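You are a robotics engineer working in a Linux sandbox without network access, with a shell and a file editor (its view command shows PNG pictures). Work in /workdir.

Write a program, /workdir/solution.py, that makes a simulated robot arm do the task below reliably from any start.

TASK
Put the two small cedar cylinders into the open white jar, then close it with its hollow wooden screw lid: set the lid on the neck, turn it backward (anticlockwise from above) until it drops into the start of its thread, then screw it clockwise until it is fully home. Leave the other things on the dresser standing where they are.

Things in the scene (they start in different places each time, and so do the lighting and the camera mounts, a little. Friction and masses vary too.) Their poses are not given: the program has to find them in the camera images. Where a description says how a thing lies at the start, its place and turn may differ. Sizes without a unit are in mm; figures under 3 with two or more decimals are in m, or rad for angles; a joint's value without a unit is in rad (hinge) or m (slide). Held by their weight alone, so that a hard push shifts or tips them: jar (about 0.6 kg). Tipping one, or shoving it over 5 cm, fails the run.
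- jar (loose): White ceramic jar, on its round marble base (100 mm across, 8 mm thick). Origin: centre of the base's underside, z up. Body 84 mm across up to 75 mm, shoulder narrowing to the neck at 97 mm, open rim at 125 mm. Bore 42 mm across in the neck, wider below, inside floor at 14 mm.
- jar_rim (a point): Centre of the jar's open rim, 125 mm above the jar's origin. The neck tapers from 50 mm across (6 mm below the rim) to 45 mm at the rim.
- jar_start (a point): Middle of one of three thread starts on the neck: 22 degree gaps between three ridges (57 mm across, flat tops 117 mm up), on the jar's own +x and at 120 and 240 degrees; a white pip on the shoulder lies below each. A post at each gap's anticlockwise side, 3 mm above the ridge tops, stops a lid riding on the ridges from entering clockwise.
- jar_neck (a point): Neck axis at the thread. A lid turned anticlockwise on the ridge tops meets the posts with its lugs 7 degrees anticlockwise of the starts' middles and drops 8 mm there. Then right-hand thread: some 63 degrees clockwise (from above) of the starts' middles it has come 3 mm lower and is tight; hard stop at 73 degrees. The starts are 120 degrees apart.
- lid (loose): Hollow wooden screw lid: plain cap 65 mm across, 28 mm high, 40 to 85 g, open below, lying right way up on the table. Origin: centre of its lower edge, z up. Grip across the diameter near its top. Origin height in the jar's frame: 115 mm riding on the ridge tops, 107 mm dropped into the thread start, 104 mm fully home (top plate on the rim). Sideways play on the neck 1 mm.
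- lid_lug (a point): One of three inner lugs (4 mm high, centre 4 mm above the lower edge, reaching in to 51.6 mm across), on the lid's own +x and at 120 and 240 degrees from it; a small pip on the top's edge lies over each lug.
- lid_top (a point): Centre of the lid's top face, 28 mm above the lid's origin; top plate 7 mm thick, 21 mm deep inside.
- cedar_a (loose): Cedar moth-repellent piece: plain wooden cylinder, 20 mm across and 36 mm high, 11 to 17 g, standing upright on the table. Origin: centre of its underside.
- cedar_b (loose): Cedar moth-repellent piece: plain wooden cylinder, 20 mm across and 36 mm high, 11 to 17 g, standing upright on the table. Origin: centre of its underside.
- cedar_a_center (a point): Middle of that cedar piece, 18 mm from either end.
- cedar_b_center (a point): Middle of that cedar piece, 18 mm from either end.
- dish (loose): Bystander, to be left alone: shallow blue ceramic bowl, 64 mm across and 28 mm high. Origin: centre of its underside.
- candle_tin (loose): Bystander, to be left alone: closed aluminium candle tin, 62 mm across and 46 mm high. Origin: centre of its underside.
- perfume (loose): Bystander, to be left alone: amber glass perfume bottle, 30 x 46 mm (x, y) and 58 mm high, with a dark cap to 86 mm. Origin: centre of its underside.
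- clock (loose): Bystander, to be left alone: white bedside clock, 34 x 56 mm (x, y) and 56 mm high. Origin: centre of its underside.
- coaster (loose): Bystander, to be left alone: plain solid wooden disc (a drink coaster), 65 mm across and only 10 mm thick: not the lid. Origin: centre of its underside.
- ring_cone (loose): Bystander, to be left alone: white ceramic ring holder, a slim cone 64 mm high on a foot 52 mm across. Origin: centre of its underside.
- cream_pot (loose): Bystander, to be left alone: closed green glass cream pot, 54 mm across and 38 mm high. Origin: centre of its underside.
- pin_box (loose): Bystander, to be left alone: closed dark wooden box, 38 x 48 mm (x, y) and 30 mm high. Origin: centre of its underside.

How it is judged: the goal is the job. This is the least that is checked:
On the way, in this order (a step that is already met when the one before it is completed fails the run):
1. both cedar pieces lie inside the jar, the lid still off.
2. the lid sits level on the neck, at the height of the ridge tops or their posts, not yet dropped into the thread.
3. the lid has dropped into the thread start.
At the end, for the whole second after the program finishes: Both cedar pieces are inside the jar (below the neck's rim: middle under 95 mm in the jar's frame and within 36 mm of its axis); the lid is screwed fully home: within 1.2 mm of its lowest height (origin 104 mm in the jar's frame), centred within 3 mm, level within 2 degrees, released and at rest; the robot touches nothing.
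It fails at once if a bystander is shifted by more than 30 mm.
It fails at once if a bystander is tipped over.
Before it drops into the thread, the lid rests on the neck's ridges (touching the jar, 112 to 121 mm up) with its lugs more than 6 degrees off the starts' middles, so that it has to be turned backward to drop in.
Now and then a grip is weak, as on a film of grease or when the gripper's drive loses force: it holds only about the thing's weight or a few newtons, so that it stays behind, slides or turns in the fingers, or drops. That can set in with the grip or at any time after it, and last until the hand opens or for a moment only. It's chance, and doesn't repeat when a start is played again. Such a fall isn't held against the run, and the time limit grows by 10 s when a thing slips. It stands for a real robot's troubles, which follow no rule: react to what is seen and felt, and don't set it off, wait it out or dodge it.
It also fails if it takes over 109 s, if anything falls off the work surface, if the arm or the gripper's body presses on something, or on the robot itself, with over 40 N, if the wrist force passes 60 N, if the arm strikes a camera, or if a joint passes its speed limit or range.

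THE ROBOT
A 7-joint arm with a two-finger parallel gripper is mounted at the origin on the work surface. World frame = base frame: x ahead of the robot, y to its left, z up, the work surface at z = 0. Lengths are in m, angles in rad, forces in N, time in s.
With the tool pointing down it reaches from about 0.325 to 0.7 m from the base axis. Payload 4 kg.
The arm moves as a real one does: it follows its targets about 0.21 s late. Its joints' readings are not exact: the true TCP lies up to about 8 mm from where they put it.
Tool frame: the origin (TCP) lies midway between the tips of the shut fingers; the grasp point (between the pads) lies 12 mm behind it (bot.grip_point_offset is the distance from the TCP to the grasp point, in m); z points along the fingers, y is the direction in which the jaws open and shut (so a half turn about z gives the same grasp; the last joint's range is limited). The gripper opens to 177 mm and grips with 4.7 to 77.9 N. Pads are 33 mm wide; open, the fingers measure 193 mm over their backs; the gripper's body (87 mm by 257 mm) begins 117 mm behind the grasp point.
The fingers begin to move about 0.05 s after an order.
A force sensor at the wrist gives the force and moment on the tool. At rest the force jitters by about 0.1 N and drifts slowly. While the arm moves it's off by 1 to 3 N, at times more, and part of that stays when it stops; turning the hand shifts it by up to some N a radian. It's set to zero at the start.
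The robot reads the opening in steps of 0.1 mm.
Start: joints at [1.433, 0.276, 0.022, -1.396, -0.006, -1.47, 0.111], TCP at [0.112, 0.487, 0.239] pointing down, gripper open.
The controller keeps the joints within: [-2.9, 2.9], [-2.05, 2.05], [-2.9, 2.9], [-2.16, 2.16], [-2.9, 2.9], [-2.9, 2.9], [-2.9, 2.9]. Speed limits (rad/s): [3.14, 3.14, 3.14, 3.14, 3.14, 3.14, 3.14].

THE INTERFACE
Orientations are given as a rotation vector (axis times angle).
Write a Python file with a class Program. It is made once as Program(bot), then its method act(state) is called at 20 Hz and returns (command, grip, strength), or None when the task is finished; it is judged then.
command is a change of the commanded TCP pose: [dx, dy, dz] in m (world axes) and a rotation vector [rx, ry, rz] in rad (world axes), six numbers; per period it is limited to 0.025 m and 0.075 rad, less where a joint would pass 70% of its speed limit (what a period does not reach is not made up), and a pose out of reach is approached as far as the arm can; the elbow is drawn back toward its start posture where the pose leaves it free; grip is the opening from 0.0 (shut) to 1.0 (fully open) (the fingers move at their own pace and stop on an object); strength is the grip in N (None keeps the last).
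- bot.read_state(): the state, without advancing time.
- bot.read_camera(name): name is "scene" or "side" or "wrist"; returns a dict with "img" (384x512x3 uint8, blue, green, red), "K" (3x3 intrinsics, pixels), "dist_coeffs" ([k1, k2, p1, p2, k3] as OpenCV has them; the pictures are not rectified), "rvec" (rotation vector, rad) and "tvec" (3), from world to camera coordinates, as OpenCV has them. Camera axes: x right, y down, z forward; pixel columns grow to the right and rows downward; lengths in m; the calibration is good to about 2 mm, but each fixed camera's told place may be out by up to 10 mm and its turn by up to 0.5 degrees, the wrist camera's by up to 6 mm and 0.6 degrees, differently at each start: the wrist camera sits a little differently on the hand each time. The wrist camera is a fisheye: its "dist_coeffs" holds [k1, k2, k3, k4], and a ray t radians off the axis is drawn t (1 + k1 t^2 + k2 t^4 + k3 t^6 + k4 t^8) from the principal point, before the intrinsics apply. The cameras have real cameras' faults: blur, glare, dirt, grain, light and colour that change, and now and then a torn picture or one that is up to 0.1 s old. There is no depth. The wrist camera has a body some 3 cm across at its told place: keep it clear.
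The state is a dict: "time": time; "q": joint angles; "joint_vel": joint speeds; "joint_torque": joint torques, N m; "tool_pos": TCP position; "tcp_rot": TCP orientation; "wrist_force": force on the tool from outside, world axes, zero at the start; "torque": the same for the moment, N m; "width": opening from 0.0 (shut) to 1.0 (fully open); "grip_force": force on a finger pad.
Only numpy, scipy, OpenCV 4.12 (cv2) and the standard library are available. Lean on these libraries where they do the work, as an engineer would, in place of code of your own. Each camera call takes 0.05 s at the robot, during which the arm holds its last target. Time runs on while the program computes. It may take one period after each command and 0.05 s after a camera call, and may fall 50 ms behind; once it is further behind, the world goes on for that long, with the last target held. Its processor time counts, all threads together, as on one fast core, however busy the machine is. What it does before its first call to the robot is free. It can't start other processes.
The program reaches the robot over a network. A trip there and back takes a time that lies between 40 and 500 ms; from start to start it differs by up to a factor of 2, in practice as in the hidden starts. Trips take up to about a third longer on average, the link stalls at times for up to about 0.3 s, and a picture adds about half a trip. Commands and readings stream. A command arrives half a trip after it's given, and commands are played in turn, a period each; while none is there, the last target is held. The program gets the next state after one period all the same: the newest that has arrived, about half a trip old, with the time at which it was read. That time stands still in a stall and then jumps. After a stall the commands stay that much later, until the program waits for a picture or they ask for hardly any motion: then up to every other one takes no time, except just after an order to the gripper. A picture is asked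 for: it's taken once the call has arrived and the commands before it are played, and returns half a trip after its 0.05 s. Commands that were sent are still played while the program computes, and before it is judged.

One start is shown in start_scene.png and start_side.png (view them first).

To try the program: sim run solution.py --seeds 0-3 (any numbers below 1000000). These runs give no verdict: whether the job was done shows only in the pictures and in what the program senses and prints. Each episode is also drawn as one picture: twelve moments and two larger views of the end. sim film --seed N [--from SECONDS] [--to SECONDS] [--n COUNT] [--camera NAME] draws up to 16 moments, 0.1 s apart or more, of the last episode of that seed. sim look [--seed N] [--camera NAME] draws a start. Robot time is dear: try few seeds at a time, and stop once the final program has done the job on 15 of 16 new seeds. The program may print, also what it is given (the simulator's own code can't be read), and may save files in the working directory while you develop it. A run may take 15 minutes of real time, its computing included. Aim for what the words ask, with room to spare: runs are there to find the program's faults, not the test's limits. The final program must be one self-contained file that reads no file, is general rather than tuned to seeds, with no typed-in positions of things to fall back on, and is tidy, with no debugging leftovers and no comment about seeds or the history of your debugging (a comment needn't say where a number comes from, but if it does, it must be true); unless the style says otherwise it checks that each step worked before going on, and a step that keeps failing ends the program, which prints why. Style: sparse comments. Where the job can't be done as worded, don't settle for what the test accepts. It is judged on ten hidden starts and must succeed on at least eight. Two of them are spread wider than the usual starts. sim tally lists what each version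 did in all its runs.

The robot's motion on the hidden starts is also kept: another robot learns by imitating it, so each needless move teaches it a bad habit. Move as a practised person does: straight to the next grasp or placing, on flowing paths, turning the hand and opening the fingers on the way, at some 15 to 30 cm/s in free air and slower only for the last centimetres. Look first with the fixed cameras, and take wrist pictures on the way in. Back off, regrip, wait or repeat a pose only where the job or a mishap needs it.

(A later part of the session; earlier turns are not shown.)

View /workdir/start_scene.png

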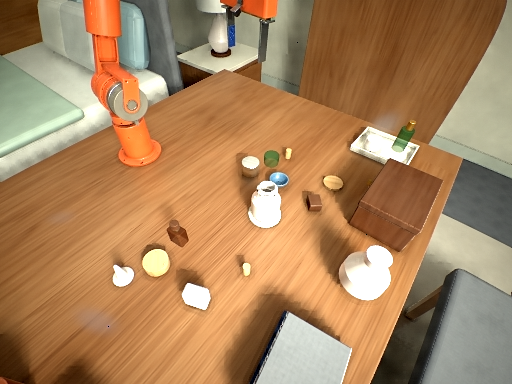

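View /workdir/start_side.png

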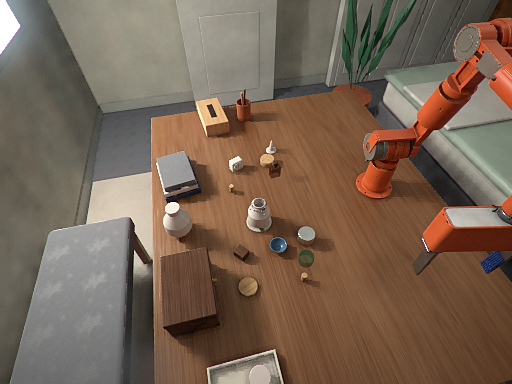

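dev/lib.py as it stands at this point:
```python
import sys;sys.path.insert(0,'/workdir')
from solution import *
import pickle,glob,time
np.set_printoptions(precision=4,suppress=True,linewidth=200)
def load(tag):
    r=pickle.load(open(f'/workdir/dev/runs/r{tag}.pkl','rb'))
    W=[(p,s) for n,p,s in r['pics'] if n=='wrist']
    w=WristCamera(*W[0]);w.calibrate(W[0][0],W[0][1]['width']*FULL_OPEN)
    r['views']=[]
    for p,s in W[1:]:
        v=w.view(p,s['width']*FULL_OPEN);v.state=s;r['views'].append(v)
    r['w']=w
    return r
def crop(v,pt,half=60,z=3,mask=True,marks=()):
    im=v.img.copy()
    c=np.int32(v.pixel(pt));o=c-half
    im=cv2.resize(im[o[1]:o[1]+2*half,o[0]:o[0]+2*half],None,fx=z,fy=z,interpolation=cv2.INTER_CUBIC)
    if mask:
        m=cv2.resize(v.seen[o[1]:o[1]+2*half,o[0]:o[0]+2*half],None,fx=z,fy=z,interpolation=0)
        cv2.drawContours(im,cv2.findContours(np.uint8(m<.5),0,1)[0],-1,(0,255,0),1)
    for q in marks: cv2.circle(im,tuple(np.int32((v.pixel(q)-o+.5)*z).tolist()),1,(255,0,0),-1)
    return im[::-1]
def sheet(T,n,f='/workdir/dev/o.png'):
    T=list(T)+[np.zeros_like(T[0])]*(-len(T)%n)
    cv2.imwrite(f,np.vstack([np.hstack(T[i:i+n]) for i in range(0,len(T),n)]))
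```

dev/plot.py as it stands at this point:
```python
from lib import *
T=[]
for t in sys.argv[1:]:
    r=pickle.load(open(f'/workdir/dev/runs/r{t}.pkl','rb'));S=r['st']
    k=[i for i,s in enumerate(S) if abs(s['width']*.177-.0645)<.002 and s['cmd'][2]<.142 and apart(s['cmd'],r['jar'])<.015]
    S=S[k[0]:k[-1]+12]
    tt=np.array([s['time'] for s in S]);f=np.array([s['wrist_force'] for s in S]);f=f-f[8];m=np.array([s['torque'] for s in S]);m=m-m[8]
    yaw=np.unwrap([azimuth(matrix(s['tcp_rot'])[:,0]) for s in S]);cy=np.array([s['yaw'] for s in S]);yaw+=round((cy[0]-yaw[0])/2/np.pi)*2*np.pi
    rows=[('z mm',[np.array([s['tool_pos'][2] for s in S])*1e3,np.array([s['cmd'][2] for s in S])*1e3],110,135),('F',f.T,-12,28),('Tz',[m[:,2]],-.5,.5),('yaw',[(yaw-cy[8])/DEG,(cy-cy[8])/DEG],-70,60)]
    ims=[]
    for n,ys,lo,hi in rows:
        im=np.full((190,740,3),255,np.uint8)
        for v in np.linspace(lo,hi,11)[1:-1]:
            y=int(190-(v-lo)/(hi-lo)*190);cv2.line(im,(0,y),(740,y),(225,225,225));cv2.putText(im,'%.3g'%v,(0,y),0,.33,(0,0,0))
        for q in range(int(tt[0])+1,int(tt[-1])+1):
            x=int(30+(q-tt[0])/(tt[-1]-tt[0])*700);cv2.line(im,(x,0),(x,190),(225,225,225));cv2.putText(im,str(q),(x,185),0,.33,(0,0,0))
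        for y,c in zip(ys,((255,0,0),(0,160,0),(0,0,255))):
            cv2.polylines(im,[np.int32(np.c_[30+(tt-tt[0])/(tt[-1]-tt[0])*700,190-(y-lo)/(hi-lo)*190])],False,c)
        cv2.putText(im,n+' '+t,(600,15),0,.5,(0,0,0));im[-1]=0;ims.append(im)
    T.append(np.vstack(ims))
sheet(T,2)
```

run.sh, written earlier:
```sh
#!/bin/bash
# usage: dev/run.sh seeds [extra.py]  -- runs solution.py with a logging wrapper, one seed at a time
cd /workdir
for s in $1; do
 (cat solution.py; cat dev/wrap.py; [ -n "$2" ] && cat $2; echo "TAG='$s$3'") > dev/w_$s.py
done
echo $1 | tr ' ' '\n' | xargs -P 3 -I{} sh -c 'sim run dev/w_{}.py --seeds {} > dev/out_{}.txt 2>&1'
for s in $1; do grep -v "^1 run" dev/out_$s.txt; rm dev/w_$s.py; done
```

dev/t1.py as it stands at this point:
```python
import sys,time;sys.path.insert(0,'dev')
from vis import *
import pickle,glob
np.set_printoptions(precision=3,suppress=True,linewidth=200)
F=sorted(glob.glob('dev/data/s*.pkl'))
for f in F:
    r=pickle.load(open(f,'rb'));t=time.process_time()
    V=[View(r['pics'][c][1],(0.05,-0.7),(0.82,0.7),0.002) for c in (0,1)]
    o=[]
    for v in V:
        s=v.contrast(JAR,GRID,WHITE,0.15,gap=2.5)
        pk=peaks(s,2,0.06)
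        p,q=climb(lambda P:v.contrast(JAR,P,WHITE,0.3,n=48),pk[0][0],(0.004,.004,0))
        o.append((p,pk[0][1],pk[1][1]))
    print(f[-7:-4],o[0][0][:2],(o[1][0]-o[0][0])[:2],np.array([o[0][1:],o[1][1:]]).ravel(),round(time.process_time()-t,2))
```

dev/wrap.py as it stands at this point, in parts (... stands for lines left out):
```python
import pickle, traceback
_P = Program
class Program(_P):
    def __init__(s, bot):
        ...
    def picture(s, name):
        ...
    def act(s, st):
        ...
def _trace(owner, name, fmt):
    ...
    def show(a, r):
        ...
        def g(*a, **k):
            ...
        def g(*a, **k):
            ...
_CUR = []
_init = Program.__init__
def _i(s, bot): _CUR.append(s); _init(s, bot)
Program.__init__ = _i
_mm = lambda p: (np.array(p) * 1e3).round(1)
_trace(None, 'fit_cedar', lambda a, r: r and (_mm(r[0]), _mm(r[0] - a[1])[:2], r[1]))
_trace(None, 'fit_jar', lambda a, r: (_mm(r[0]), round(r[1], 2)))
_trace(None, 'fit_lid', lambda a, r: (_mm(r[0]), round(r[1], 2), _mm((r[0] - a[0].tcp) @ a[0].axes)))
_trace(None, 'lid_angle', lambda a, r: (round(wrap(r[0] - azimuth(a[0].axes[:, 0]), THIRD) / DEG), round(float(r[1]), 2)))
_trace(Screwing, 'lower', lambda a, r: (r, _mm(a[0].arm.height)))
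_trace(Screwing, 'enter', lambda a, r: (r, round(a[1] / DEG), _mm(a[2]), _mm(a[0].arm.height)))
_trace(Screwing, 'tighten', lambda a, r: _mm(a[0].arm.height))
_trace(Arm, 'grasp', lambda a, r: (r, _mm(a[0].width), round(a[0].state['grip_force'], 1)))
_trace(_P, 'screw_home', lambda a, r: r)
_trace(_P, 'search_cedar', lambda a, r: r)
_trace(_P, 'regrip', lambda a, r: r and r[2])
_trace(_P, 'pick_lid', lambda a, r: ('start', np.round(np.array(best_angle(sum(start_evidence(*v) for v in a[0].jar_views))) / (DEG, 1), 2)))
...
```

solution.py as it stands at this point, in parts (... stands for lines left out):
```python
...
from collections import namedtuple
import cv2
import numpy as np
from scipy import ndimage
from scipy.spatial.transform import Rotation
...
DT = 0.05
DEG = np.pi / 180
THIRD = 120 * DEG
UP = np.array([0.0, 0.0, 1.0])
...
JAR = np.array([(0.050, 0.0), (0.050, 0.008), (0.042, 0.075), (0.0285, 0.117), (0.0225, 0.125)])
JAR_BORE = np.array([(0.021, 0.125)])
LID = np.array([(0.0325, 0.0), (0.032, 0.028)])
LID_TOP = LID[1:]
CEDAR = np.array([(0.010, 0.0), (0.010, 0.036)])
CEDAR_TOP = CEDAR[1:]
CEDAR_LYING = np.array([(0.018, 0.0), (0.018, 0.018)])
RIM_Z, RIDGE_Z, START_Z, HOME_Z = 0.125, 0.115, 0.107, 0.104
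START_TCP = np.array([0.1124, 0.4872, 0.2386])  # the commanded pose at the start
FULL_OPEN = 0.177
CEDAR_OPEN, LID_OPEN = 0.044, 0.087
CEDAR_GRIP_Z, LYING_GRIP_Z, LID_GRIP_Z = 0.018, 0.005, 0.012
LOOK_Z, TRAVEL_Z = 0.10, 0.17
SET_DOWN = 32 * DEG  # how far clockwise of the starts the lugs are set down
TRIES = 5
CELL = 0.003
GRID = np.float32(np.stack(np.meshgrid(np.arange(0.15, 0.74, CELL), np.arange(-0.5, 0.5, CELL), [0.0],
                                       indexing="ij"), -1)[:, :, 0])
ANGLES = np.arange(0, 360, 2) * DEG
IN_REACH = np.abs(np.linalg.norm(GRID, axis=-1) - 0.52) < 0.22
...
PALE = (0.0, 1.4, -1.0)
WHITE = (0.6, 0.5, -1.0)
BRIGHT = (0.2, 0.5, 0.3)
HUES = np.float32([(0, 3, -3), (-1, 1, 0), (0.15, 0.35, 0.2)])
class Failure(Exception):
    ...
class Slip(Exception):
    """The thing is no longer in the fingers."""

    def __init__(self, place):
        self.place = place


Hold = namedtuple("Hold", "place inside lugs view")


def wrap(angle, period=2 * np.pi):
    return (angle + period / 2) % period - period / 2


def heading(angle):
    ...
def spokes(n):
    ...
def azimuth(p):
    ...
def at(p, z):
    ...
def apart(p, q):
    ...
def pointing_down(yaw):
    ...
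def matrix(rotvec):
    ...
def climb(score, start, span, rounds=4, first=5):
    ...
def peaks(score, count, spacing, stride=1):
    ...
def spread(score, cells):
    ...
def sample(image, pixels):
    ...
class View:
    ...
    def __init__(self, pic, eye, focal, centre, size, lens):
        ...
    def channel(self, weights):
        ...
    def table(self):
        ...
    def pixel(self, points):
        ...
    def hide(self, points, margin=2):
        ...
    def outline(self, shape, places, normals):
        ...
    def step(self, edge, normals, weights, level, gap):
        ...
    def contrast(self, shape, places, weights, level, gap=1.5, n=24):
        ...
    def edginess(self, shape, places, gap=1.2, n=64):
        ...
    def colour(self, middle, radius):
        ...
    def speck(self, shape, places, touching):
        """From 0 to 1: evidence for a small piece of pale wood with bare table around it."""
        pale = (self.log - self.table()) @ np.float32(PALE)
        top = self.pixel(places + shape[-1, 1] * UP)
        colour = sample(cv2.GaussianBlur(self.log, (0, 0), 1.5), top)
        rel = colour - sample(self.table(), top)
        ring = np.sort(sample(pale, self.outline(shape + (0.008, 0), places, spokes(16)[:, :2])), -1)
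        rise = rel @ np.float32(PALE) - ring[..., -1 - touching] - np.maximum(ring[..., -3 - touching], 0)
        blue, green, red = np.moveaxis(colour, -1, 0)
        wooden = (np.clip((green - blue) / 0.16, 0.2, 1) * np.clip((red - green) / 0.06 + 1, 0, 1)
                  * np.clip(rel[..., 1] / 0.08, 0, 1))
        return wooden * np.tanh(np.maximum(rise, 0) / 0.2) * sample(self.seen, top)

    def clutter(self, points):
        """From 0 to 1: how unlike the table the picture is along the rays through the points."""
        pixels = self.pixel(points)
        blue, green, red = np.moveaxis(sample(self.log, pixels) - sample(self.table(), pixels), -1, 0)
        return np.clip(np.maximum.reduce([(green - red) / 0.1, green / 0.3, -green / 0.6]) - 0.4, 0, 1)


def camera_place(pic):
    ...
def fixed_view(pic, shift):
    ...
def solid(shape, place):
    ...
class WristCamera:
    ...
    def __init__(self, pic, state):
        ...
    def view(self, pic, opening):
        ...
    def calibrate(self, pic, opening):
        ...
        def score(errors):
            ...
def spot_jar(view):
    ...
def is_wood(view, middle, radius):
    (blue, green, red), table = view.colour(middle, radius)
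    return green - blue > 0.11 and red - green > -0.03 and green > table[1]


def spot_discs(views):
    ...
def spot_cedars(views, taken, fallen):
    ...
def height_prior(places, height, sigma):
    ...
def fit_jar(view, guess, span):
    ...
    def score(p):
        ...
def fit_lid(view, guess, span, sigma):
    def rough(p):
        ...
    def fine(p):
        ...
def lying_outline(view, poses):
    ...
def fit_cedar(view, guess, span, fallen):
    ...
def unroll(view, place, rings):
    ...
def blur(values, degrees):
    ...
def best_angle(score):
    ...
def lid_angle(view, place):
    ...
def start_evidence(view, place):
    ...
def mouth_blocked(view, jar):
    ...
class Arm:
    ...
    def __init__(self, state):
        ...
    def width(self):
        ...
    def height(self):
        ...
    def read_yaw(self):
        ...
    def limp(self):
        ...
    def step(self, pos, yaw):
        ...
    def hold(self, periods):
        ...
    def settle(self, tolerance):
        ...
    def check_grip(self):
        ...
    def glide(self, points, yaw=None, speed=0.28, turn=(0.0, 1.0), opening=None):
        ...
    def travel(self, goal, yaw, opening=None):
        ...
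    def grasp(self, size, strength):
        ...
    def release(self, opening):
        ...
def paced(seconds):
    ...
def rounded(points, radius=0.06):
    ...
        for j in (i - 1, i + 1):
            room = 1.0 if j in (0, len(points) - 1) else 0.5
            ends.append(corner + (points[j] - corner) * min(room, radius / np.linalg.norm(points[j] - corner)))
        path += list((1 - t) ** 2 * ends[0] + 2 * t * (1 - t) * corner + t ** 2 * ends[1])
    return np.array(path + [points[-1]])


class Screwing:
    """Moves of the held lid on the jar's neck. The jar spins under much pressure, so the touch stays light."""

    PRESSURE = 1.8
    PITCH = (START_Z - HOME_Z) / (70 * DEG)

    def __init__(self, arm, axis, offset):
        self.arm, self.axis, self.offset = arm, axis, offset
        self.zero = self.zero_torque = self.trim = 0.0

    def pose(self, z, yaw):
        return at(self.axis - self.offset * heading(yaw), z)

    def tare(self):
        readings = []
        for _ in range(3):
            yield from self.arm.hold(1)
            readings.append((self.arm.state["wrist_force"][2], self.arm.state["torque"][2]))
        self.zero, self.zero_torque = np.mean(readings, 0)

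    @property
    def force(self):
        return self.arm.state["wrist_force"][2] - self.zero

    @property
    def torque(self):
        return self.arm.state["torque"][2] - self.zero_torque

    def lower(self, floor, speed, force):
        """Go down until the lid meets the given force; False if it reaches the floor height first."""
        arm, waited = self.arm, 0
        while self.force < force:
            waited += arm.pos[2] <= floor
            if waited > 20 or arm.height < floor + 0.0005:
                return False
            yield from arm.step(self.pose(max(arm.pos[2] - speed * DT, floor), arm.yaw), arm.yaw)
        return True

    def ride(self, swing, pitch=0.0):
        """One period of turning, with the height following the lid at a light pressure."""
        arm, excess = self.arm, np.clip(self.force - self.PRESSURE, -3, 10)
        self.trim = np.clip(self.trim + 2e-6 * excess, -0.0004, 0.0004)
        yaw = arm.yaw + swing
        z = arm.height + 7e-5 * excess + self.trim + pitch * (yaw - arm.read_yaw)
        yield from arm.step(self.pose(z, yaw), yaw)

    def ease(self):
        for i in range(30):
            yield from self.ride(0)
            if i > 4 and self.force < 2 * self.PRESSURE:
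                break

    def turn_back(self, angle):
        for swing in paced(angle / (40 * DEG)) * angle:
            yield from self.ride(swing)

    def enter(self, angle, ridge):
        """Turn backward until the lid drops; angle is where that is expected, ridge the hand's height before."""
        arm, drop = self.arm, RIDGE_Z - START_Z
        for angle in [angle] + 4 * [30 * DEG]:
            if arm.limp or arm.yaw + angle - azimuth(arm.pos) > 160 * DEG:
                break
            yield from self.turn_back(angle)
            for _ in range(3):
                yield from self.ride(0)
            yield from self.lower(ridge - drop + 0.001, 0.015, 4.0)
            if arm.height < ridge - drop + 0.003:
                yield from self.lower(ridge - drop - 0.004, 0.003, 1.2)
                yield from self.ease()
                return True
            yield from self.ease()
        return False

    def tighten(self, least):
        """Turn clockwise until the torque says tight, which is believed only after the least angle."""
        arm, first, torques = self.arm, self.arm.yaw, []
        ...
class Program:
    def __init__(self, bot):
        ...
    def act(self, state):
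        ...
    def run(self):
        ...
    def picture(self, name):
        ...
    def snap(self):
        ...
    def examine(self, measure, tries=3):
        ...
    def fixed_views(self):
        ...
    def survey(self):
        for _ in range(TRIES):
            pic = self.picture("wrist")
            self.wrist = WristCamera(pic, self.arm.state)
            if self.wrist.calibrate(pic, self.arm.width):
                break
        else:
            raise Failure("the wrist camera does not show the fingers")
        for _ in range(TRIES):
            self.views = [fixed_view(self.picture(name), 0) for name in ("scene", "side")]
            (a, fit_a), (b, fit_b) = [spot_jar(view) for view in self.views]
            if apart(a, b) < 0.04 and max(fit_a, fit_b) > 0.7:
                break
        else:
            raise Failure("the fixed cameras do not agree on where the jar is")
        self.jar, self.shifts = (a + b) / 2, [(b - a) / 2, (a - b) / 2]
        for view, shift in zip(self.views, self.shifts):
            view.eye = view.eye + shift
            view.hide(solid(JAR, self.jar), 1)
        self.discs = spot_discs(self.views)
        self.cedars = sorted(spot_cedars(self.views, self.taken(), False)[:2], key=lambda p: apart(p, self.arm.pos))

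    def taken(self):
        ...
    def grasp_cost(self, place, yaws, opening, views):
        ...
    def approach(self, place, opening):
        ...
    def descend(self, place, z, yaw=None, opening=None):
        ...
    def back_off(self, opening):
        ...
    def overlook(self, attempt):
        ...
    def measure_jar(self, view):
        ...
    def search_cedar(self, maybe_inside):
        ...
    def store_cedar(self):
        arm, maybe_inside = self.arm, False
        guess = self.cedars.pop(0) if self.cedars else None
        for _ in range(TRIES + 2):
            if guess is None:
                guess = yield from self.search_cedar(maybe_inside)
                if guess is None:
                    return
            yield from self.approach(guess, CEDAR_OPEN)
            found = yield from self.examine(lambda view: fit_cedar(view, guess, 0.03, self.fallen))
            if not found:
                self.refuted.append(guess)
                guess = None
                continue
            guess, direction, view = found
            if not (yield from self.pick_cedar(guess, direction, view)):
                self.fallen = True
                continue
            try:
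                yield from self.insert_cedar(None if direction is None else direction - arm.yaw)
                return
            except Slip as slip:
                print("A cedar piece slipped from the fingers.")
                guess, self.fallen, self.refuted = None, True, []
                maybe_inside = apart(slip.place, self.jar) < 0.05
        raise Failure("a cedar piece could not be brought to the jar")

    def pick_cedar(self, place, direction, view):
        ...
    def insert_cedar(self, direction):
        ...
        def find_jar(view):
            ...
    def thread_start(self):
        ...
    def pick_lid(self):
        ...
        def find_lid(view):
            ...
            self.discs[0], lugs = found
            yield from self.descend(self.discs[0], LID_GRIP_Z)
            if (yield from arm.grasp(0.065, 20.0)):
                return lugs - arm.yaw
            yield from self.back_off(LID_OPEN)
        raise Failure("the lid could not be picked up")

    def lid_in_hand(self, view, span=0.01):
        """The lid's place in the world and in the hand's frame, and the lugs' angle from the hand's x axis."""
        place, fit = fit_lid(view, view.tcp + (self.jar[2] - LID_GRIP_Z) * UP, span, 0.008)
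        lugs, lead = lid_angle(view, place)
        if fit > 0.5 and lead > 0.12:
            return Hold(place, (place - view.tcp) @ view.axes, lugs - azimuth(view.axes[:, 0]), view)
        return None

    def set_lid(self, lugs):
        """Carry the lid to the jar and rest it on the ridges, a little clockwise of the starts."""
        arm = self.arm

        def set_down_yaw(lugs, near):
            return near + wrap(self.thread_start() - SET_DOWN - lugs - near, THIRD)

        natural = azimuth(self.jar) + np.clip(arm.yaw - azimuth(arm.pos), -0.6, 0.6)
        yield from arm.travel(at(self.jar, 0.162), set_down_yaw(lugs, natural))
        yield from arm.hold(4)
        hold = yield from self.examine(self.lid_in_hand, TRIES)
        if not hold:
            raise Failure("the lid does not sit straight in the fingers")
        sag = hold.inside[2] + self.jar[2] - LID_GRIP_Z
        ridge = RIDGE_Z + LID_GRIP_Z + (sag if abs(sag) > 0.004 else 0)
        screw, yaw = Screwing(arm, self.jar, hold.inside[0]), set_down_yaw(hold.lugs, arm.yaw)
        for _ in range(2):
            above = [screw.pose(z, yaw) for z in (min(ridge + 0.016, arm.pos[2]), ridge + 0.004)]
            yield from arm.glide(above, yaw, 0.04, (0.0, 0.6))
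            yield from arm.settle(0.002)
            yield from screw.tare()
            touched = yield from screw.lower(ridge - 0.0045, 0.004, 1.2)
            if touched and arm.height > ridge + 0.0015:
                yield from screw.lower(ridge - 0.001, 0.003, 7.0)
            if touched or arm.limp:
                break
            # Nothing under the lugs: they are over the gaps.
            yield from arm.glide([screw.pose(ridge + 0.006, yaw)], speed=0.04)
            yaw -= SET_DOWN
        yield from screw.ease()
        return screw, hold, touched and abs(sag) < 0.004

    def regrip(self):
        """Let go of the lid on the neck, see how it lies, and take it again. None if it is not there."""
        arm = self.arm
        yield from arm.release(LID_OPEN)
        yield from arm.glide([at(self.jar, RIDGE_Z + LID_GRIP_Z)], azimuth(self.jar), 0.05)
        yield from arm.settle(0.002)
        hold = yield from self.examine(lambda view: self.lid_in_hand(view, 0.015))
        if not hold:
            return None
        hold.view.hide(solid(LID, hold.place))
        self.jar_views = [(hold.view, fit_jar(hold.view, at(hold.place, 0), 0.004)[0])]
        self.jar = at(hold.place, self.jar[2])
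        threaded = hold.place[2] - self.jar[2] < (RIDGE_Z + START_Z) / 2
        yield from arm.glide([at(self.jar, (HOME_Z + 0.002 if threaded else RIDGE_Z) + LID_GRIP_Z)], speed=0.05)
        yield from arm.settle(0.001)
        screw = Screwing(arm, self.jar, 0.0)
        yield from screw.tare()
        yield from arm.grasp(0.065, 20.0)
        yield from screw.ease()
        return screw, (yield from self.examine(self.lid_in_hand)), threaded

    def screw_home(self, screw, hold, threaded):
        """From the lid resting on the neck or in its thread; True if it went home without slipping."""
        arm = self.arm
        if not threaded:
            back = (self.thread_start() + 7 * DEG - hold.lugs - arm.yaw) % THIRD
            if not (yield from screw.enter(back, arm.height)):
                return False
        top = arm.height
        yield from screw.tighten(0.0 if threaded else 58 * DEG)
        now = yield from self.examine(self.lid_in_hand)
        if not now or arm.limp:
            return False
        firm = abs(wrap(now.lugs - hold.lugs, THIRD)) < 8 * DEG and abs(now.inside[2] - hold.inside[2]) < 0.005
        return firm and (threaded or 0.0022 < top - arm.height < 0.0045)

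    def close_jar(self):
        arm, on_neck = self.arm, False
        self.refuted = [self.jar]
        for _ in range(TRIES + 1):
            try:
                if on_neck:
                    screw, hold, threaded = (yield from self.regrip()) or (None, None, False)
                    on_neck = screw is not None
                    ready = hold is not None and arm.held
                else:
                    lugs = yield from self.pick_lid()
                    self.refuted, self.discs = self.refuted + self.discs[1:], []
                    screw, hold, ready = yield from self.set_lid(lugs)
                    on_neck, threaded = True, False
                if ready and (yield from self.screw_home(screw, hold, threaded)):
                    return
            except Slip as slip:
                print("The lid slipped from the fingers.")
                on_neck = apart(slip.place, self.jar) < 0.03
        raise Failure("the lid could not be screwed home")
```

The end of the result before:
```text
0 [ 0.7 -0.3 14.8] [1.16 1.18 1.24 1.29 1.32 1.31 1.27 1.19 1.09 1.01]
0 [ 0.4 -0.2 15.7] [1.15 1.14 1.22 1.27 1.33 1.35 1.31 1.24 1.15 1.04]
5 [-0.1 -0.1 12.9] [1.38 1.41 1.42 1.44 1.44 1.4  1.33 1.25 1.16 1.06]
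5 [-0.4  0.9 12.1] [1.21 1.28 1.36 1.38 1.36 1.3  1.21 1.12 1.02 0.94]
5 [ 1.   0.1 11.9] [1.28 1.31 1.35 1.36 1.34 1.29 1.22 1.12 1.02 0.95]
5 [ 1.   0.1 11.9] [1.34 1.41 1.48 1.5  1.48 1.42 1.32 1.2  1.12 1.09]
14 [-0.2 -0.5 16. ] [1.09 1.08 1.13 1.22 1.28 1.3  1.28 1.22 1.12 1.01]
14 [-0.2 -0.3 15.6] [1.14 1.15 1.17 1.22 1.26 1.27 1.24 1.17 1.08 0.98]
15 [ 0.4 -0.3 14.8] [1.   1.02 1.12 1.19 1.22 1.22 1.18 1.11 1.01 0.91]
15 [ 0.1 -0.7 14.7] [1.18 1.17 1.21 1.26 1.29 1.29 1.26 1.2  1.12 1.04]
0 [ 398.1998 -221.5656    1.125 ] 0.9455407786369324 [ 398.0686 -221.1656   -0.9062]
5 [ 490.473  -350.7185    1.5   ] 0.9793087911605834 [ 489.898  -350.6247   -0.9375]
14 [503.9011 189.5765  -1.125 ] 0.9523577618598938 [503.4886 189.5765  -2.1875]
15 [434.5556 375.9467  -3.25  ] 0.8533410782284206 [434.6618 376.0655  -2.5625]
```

```bash
cd /workdir; python3 - <<'E'
s=open('solution.py').read()
def rep(a,b,n=1):
    global s
    assert s.count(a)>=1,a
    s=s.replace(a,b)
def between(a,b,new):
    global s
    i=s.index(a);j=s.index(b,i) if b else len(s)
    s=s[:i]+new+s[j:]
between('class Screwing','class Program','''class Screwing:
    """Moves of the held lid on the neck. Pressing makes the jar spin along, so the hand carries the lid."""

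    PITCH = (START_Z - HOME_Z) / (70 * DEG)

    def __init__(self, arm, axis, offset):
        self.arm, self.axis, self.offset = arm, axis, offset
        self.zero = 0.0

    @property
    def force(self):
        return self.arm.state["wrist_force"][2] - self.zero

    def pose(self, z, yaw):
        return at(self.axis - self.offset * heading(yaw), z)

    def move(self, z, swing=0.0):
        yaw = self.arm.yaw + swing
        yield from self.arm.step(self.pose(z, yaw), yaw)
        self.arm.check_grip()

    def tare(self):
        readings = []
        for _ in range(3):
            yield from self.arm.hold(1)
            readings.append(self.arm.state["wrist_force"][2])
        self.zero = np.mean(readings)

    def lower(self, floor, speed, force):
        """Go down until the lid meets the given force; False if it reaches the floor height first."""
        arm, waited = self.arm, 0
        while self.force < force:
            waited += arm.pos[2] <= floor
            if waited > 25 or arm.height < floor + 0.0008:
                return False
            yield from self.move(max(arm.pos[2] - speed * DT, floor))
        return True

    def turn(self, angle, speed, height):
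        """Turn about the neck's axis at the height that the given function asks for, until the hand is there."""
        for swing in paced(abs(angle) / speed) * angle:
            yield from self.move(height(), swing)
        for _ in range(20):
            if abs(self.arm.read_yaw - self.arm.yaw) < 2 * DEG:
                break
            yield from self.move(height())

    def enter(self, expected):
        """Turn backward from the ridge tops until the lid drops, at the expected angle or beyond it."""
        arm, ridge = self.arm, self.arm.height
        start = ridge - (RIDGE_Z - START_Z)
        for angle in [expected] + 4 * [30 * DEG]:
            if arm.limp or arm.yaw + angle - azimuth(arm.pos) > 160 * DEG:
                break
            yield from self.turn(angle, 45 * DEG, lambda: ridge + 0.0003 + 1.2e-4 * np.clip(self.force - 2, 0, 12))
            if yield_from_placeholder:
                pass
        return False

    def tighten(self, angle):
        """Turn clockwise, following the thread down at a light pressure."""
        arm = self.arm

        def height():
            return arm.height + 1e-4 * np.clip(self.force - 2, -3, 10) + self.PITCH * (arm.yaw - arm.read_yaw)

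        yield from self.turn(-angle, 45 * DEG, height)


''')
rep('''            if yield_from_placeholder:
                pass
''','''            yield from self.lower(start + 0.0003, 0.02, max(self.force, 0) + 7)
            if arm.height < start + 0.003:
                yield from self.lower(start - 0.004, 0.003, 1.2)
                return True
''')
between('    def lid_in_hand',None,'''    def lid_in_hand(self, view, span=0.01):
        place, fit = fit_lid(view, view.tcp - self.hang * UP, span, 0.008)
        lugs, lead = lid_angle(view, place)
        if fit > 0.5 and lead > 0.12:
            x, _, z = (place - view.tcp) @ view.axes
            return Hold(place, x, z - self.hang, lugs - azimuth(view.axes[:, 0]))
        return None

    def set_lid(self, lugs):
        """Carry the lid to the jar and rest it on the ridges, a little clockwise of the starts."""
        arm = self.arm

        def set_down_yaw(lugs, near):
            return near + wrap(self.thread_start() - SET_DOWN - lugs - near, THIRD)

        natural = azimuth(self.jar) + np.clip(arm.yaw - azimuth(arm.pos), -0.6, 0.6)
        yield from arm.travel(at(self.jar, 0.162), set_down_yaw(lugs, natural))
        yield from arm.hold(4)
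        hold = yield from self.examine(self.lid_in_hand, TRIES)
        if not hold:
            raise Failure("the lid does not sit straight in the fingers")
        slid = abs(hold.sag) > 0.005
        if not slid:
            self.hang, hold = self.hang + hold.sag, hold._replace(sag=0.0)
        ridge = RIDGE_Z + LID_GRIP_Z + hold.sag
        screw, yaw = Screwing(arm, self.jar, hold.offset), set_down_yaw(hold.lugs, arm.yaw)
        for _ in range(2):
            above = [screw.pose(z, yaw) for z in (min(ridge + 0.016, arm.pos[2]), ridge + 0.0035)]
            yield from arm.glide(above, yaw, 0.04, (0.0, 0.6))
            yield from arm.settle(0.003)
            yield from screw.tare()
            touched = yield from screw.lower(ridge - 0.0045, 0.004, 1.5)
            if touched and arm.height > ridge + 0.001:
                touched = yield from screw.lower(ridge - 0.0045, 0.002, 6.0)
            if touched or arm.limp:
                break
            # Nothing under the lugs: they are over the gaps.
            yield from arm.glide([screw.pose(ridge + 0.006, yaw)], speed=0.04)
            yaw -= SET_DOWN
        return screw, hold, touched and not slid

    def regrip(self):
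        """Let go of the lid on the neck, see how it lies, and take it again. None if it is not there."""
        arm = self.arm
        yield from arm.release(LID_OPEN)
        yield from arm.glide([at(self.jar, RIDGE_Z + LID_GRIP_Z)], azimuth(self.jar), 0.05)
        yield from arm.settle(0.002)
        hold = yield from self.examine(lambda view: self.lid_in_hand(view, 0.015), TRIES)
        if not hold:
            return None
        self.jar = at(hold.place, self.jar[2])
        grip_z = hold.place[2] + self.hang
        threaded = grip_z < (RIDGE_Z + START_Z) / 2 + LID_GRIP_Z
        yield from arm.glide([at(self.jar, grip_z)], speed=0.05)
        yield from arm.settle(0.001)
        screw = Screwing(arm, self.jar, 0.0)
        yield from screw.tare()
        yield from arm.grasp(0.065, 20.0)
        return screw, hold._replace(sag=0.0), threaded

    def screw_home(self, screw, hold, threaded):
        """From the lid resting on the neck or in its thread; True if it went home without slipping."""
        arm = self.arm
        if not threaded:
            back = (self.thread_start() + 7 * DEG - hold.lugs - arm.yaw) % THIRD
            if not (yield from screw.enter(min(back, 70 * DEG))):
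                return False
        home = HOME_Z + LID_GRIP_Z + 0.0015 if threaded else arm.height - (START_Z - HOME_Z) + 0.0005
        for angle in (75 * DEG, 25 * DEG):
            yield from screw.tighten(angle)
            if arm.height < home or arm.limp:
                break
        else:
            return False
        now = yield from self.examine(self.lid_in_hand, TRIES)
        return bool(now) and abs(wrap(now.lugs - hold.lugs, THIRD)) < 8 * DEG and abs(now.sag - hold.sag) < 0.003

    def close_jar(self):
        arm, on_neck = self.arm, False
        self.refuted, self.hang = [self.jar], LID_GRIP_Z - self.jar[2]
        for _ in range(TRIES + 1):
            try:
                if on_neck:
                    screw, hold, threaded = (yield from self.regrip()) or (None, None, False)
                    on_neck, ready = screw is not None, arm.held
                else:
                    lugs = yield from self.pick_lid()
                    self.refuted, self.discs = self.refuted + self.discs[1:], []
                    screw, hold, ready = yield from self.set_lid(lugs)
                    on_neck, threaded = True, False
                if ready and (yield from self.screw_home(screw, hold, threaded)):
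                    return
            except Slip as slip:
                print("The lid slipped from the fingers.")
                on_neck = slip.place[2] > RIDGE_Z and apart(slip.place, self.jar) < 0.03
                if slip.place[2] < 0.09:
                    self.discs = [at(slip.place, 0)]
        raise Failure("the lid could not be screwed home")
''')
rep('Hold = namedtuple("Hold", "place inside lugs view")','''# The lid as the wrist camera sees it: its place in the world, its offset along the hand's x axis,
# how much lower it hangs than when gripped, and the lugs' angle from the hand's x axis.
Hold = namedtuple("Hold", "place offset sag lugs")''')
rep('''                guess, self.fallen, self.refuted = None, True, []
''','''                guess = at(slip.place, 0) if slip.place[2] < 0.09 else None
                self.fallen, self.refuted = True, []
''')
rep("and green > table[1]","and green > table[1] - 0.2")
between('        pale = (self.log - self.table())','        blue, green, red = np.moveaxis(colour','''        relative = self.log - self.table()
        top = self.pixel(places + shape[-1, 1] * UP)
        colour = sample(cv2.GaussianBlur(self.log, (0, 0), 1.5), top)
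        rel = colour - sample(self.table(), top)
        around = self.outline(shape + (0.008, 0), places, spokes(16)[:, :2])
        ring = np.sort(sample(relative @ np.float32(PALE), around), -1)
        shade = np.minimum(sample(np.ascontiguousarray(relative[..., 1]), around).mean(-1), 0)
        rise = rel @ np.float32(PALE) - ring[..., -1 - touching] - np.maximum(ring[..., -3 - touching], 0)
''')
rep("np.clip(rel[..., 1] / 0.08, 0, 1))","np.clip((rel[..., 1] - shade) / 0.12, 0, 1))")
between('''        for _ in range(TRIES):
            self.views =''','        for view, shift in zip(self.views','''        for _ in range(3):
            self.views = [fixed_view(self.picture(name), 0) for name in ("scene", "side")]
            (a, fit_a), (b, fit_b) = [spot_jar(view) for view in self.views]
            if apart(a, b) < 0.04:
                break
        else:
            a = b = a if fit_a > fit_b else b
        if max(fit_a, fit_b) < 0.6:
            raise Failure("the fixed cameras do not show the jar")
        self.jar, self.shifts = (a + b) / 2, [(b - a) / 2, (a - b) / 2]
''')
open('solution.py','w').write(s)
E
sed -i "s/_mm(a\[2\]), _mm(a\[0\].arm.height)/_mm(a[0].arm.height)/" dev/wrap.py
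cat > dev/k.py <<'E'
from lib import *
import solution
T=[]
class Bot:
    def __init__(s,r): s.r=r;s.n={}
    def read_camera(s,n):
        L=[p for p in s.r['pics'] if p[0]==n];i=s.n.get(n,0);s.n[n]=i+1;s.last=L[min(i,len(L)-1)];return s.last[1]
    def read_state(s): return s.last[2]
for f in sorted(glob.glob(sys.argv[1])):
    r=pickle.load(open(f,'rb'));P=Program(Bot(r));P.arm=Arm(r['pics'][0][2]);t=time.process_time();P.survey();t=time.process_time()-t
    tot=sum(spread(v.speck(CEDAR,GRID,1),7) for v in P.views)
    for p,q in P.taken(): tot[apart(GRID,p)<q]=0
    print(f[-8:-4],len(P.discs),len(P.cedars),np.round([s for _,s in peaks(tot,4,.035)],2),P.bot.n,round(t,2))
    row=[]
    for p,o in [(P.discs[0],LID_OPEN)]+[(c,CEDAR_OPEN) for c in P.cedars]:
        yaws=azimuth(p)+np.arange(-85,86,5)*DEG;y=yaws[P.grasp_cost(at(p,.025),yaws,o,P.views).argmin()]
        ims=[]
        for v in P.views:
            c=v.pixel(at(p,.025));im=cv2.resize(cv2.getRectSubPix(v.img,(80,80),tuple(c.tolist())),None,fx=1.5,fy=1.5)
            for sd in (-1,1):
                q=[at(p,.025)+a*heading(y)+sd*b*heading(y+np.pi/2) for a,b in ((-.016,o/2),(.016,o/2),(.016,o/2+.008),(-.016,o/2+.008))]
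                cv2.polylines(im,[np.int32((v.pixel(q)-c+40)*1.5)],True,(255,0,0))
            ims.append(im)
        row.append(np.vstack(ims))
    T.append(np.hstack(row+[np.zeros((240,8,3),np.uint8)]))
sheet(T,4)
E
python3 dev/k.py 'dev/data/s*.pkl'
```

View /workdir/dev/o.png

```text
s000 3 2 [1.93 0.98 0.58 0.41] {'wrist': 1, 'scene': 1, 'side': 1} 1.22
s001 2 2 [1.93 1.92 0.61 0.5 ] {'wrist': 1, 'scene': 1, 'side': 1} 1.05
s002 3 2 [1.83 0.99 0.84 0.68] {'wrist': 1, 'scene': 1, 'side': 1} 0.89
s003 2 2 [1.8  1.03 0.37 0.37] {'wrist': 1, 'scene': 1, 'side': 1} 1.27
s004 3 2 [1.88 0.86 0.34 0.26] {'wrist': 1, 'scene': 1, 'side': 1} 0.72
s005 3 2 [1.88 1.84 0.83 0.54] {'wrist': 1, 'scene': 1, 'side': 1} 0.89
s006 3 2 [1.96 1.83 0.45 0.42] {'wrist': 1, 'scene': 1, 'side': 1} 1.17
s007 2 2 [1.92 1.41 0.72 0.49] {'wrist': 1, 'scene': 1, 'side': 1} 1.03
s008 2 2 [1.89 1.75 0.3  0.21] {'wrist': 1, 'scene': 1, 'side': 1} 1.22
s009 3 2 [1.78 1.71 0.21 0.14] {'wrist': 1, 'scene': 1, 'side': 1} 1.14
s010 3 2 [1.9  1.13 0.38 0.36] {'wrist': 1, 'scene': 1, 'side': 1} 0.88
s011 3 2 [1.82 1.   0.37 0.33] {'wrist': 1, 'scene': 1, 'side': 1} 1.1
s012 3 2 [1.98 1.88 0.8  0.54] {'wrist': 1, 'scene': 1, 'side': 1} 0.69
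s013 3 2 [1.71 1.36 0.4  0.19] {'wrist': 1, 'scene': 1, 'side': 1} 0.68
s014 2 2 [1.93 1.73 0.74 0.6 ] {'wrist': 1, 'scene': 1, 'side': 1} 0.77
s015 2 2 [1.68 1.62 0.77 0.51] {'wrist': 1, 'scene': 1, 'side': 1} 0.69
s016 2 2 [1.74 1.63 0.63 0.61] {'wrist': 1, 'scene': 1, 'side': 1} 1.08
s017 2 2 [1.85 1.53 0.28 0.26] {'wrist': 1, 'scene': 1, 'side': 1} 0.71
s018 2 2 [1.87 1.83 0.48 0.47] {'wrist': 1, 'scene': 1, 'side': 1} 0.66
s019 2 2 [1.82 1.04 0.31 0.26] {'wrist': 1, 'scene': 1, 'side': 1} 0.66
```

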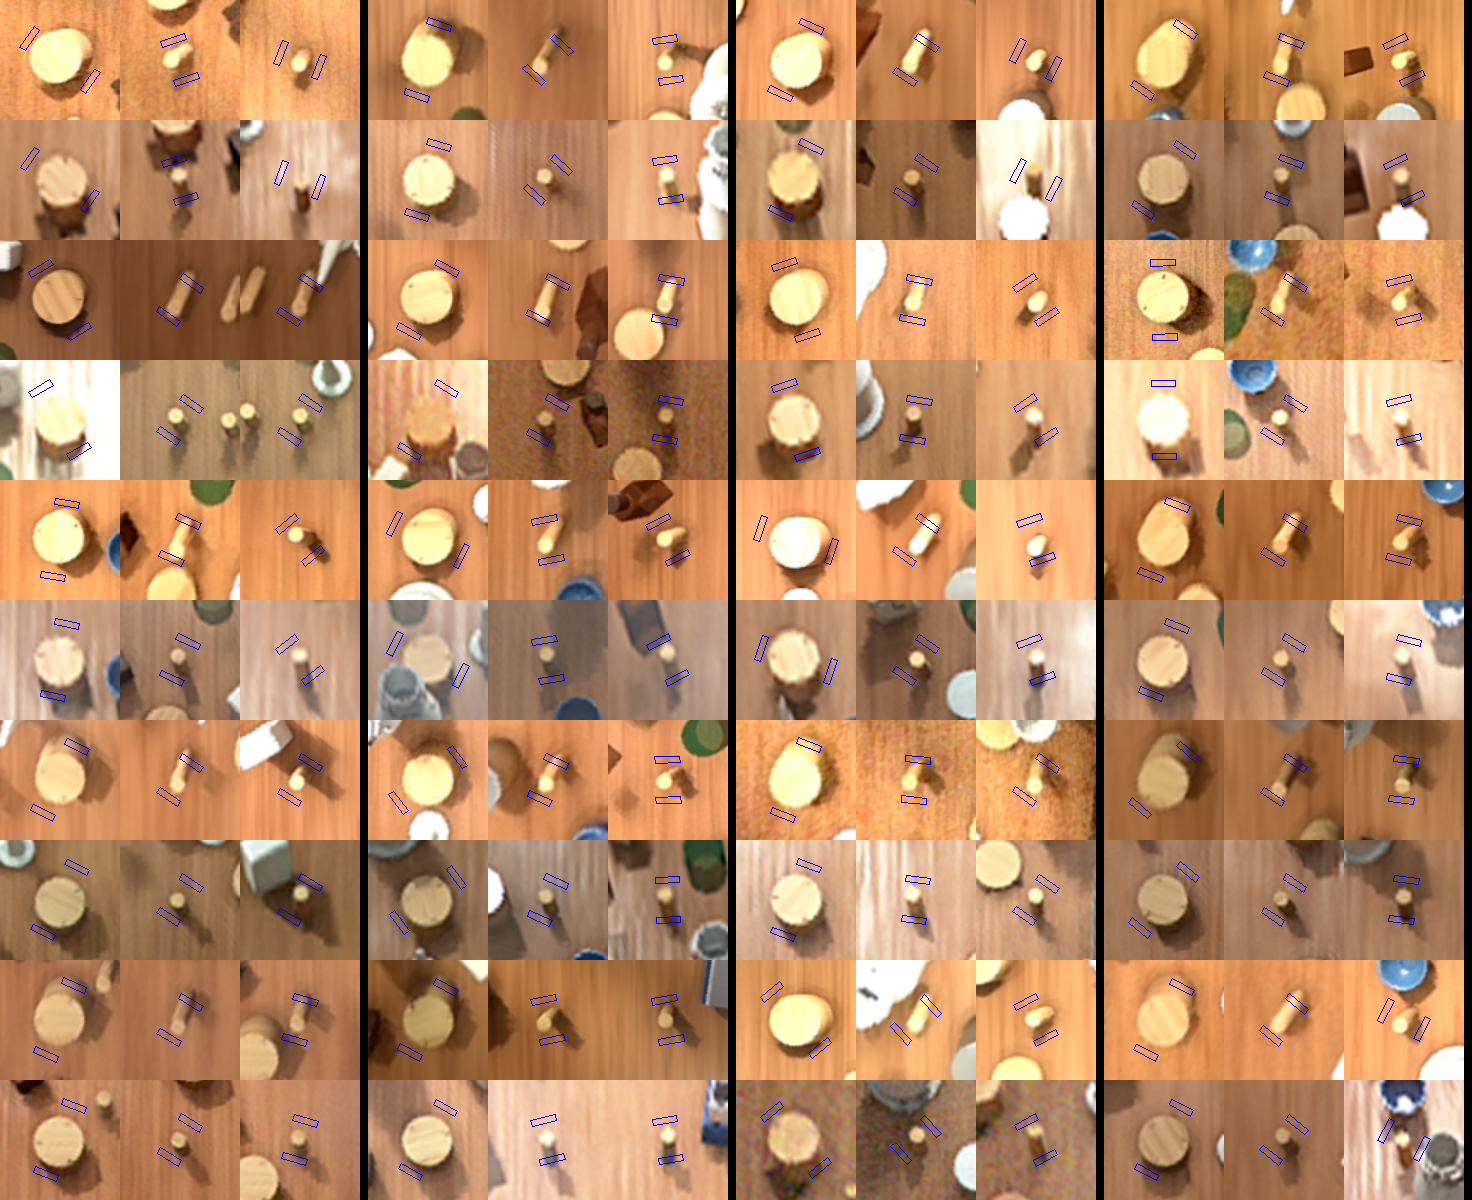

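```bash
cd /workdir; sed -i 's/(green - red) \/ 0.1, green \/ 0.3, -green \/ 0.6\]/(green - red) \/ 0.15, green \/ 0.4, -green \/ 0.9]/' solution.py; dev/run.sh "17 100 101 102"; python3 dev/plot.py 17 100 101 102
```

View /workdir/dev/o.png

```text
seed 17: ran (35.77 s, 0.32 s of it while the program computed)
 peaks : {'wrist_N': 16.46, 'joint_speed': 0.27}
 printed:
 4.1 fit_cedar (([538.2, 169.4, 0. ]), ([-4.8, 6.4]), None)
 5.5 grasp (True, 19.5, 15.0)
 7.3 fit_jar (([516.1, 70.6, 0. ]), 1.08)
 8.8 fit_jar (([516.2, 71.3, -0.5]), 0.89)
 11.0 fit_cedar (([ 449.6, -235.2, 0. ]), ([5.6, 6.8]), None)
 12.5 grasp (True, 19.5, 15.0)
 15.0 fit_jar (([515.5, 70.3, 0.2]), 1.06)
 17.6 grasp (False, 0.5, 0.0)
 20.1 fit_lid (([ 372.2, -309.2, 4. ]), 1.04, ([ -5.4, -9.3, 103.6]))
 20.1 fit_lid (([ 372. , -308.5, 1.2]), 1.03, ([ -6.1, -9.7, 106.4]))
 20.1 lid_angle (19, 0.44)
 21.6 grasp (True, 64.3, 20.0)
 21.6 pick_lid ('start', ([76. , 3.72]))
 24.4 fit_lid (([512.5, 68.2, 149.5]), 0.86, ([-0.7, 0.1, 13.4]))
 24.4 lid_angle (19, 1.07)
 26.4 lower (True, 129.3)
 27.7 lower (True, 127.4)
 30.2 lower (False, 120.2)
 30.4 lower (True, 119.7)
 30.4 enter (True, 39, 119.7)
 32.7 tighten 116.4
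 33.0 fit_lid (([514.2, 71.2, 101.9]), 0.73, ([-1. , -0.1, 14.4]))
 33.0 lid_angle (22, 1.39)
 33.0 screw_home True
seed 17 drawn, picture: /workdir/pics/film_33_17.png
seed 100: ran (33.51 s, 0.47 s of it while the program computed)
 peaks : {'wrist_N': 16.29, 'joint_speed': 0.24}
 printed:
 3.8 fit_cedar (([497., 211., 0.]), ([-4., 0.]), None)
 5.1 grasp (True, 19.5, 15.0)
 7.4 fit_jar (([614.4, -59.3, -1.5]), 0.98)
 8.7 fit_jar (([614.1, -60.2, -1.8]), 0.66)
 10.5 fit_cedar (([ 469.4, -201. , 0. ]), ([-1.6, 2. ]), None)
 11.8 grasp (True, 19.5, 15.0)
 13.7 fit_jar (([614.4, -59.8, -1. ]), 0.94)
 15.1 fit_jar (([614.2, -60.4, -2. ]), 0.71)
 17.4 fit_lid (([557.8, 313.1, 2.1]), 0.81, ([ -6.9, -3.9, 105.4]))
 17.4 fit_lid (([556.8, 312.8, -1. ]), 0.8, ([ -8. , -4.1, 108.6]))
 17.4 lid_angle (-35, 0.83)
 18.8 grasp (True, 64.3, 20.0)
 18.8 pick_lid ('start', ([70. , 1.74]))
 21.5 fit_lid (([612.4, -57.3, 148.6]), 0.77, ([-0.1, 0.1, 14.5]))
 21.5 lid_angle (-34, 0.82)
 23.1 lower (True, 131.3)
 25.6 lower (True, 127.5)
 28.1 lower (False, 120.3)
 28.3 lower (True, 120.0)
 28.3 enter (True, 39, 120.0)
 30.6 tighten 116.8
 30.9 fit_lid (([614.2, -60.2, 101.3]), 0.78, ([-0.6, -0.1, 15.5]))
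 30.9 lid_angle (-33, 0.81)
 30.9 screw_home True
seed 100 drawn, picture: /workdir/pics/film_32_100.png
seed 101: ran (33.29 s, 0.32 s of it while the program computed)
 peaks : {'wrist_N': 15.54, 'joint_speed': 0.33}
 printed:
 3.6 fit_cedar (([477.3, 297.6, 0. ]), ([-8.8, 5.6]), None)
 5.2 grasp (True, 19.5, 15.0)
 7.3 fit_jar (([554.8, 94.8, -1.5]), 0.99)
 8.8 fit_jar (([554.7, 95.1, -1.8]), 0.83)
 10.9 fit_cedar (([ 629. , -172.3, 0. ]), ([-10. , 12.8]), None)
 12.4 grasp (True, 19.5, 15.0)
 14.6 fit_jar (([554.5, 94.7, -0.8]), 1.02)
 16.1 fit_jar (([555. , 95.1, -0.5]), 0.87)
 18.6 fit_lid (([ 532. , -227.5, 2.3]), 0.95, ([-10.4, -0. , 104. ]))
 18.6 fit_lid (([ 532. , -226.9, 0.3]), 0.94, ([-10.9, -0.2, 106. ]))
 18.6 lid_angle (33, 0.82)
 20.1 grasp (True, 64.3, 20.0)
 20.1 pick_lid ('start', ([34. , 2.98]))
 22.6 fit_lid (([554.1, 94.5, 148.6]), 0.78, ([-0.3, -1.2, 14.7]))
 22.6 lid_angle (35, 0.64)
 25.1 lower (True, 127.9)
 27.6 lower (False, 120.8)
 27.8 lower (True, 120.0)
 27.8 enter (True, 39, 120.0)
 30.2 tighten 116.7
 30.6 fit_lid (([556.1, 96.2, 102.2]), 0.88, ([-0.6, -0.7, 14.4]))
 30.6 lid_angle (31, 1.26)
 30.6 screw_home True
seed 101 drawn, picture: /workdir/pics/film_34_101.png
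seed 102: ran (37.64 s, 0.21 s of it while the program computed)
 peaks : {'wrist_N': 15.96, 'joint_speed': 0.33}
 printed:
 4.5 fit_cedar (([637.6, 79.1, 0. ]), ([1.6, 9.1]), None)
 6.0 grasp (True, 19.5, 15.0)
 7.8 fit_jar (([522. , 42.6, -0.8]), 0.8)
 9.4 fit_jar (([522.1, 43. , 0. ]), 0.73)
 11.6 fit_cedar (([ 377. , -206.6, 0. ]), ([ 2. , 14.4]), None)
 13.0 grasp (True, 19.5, 15.0)
 15.3 fit_jar (([522.3, 42.5, -1.8]), 0.94)
 16.9 fit_jar (([522.5, 43.1, 0.2]), 0.89)
 19.0 fit_lid (([519.7, -77.8, 0.6]), 0.88, ([-11.1, -10.7, 103.9]))
 19.0 fit_lid (([519.6, -77.7, 0.5]), 0.88, ([-11.3, -10.6, 104. ]))
 19.0 lid_angle (-15, 0.78)
 20.5 grasp (True, 64.3, 20.0)
 20.5 pick_lid ('start', ([52. , 3.25]))
 The lid slipped from the fingers.
 22.3 fit_lid (([513.9, -80. , 3.6]), 0.94, ([ 0.6, 4.1, 102.2]))
 22.3 fit_lid (([513.9, -79.6, 1.6]), 0.93, ([ 0.2, 3.8, 104.2]))
 22.3 lid_angle (-3, 0.69)
 23.8 grasp (True, 64.3, 20.0)
 23.8 pick_lid ('start', ([52. , 3.25]))
 26.9 fit_lid (([524. , 43. , 150.9]), 0.78, ([-0.5, -0.3, 13.4]))
 26.9 lid_angle (0, 0.68)
 29.5 lower (True, 127.8)
 32.0 lower (False, 120.7)
 32.2 lower (True, 120.0)
 32.2 enter (True, 39, 120.0)
 34.5 tighten 116.6
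 34.9 fit_lid (([521.3, 45.9, 101.7]), 0.76, ([-0.6, -0.8, 14.8]))
 34.9 lid_angle (-1, 1.29)
 34.9 screw_home True
seed 102 drawn, picture: /workdir/pics/film_35_102.png
```

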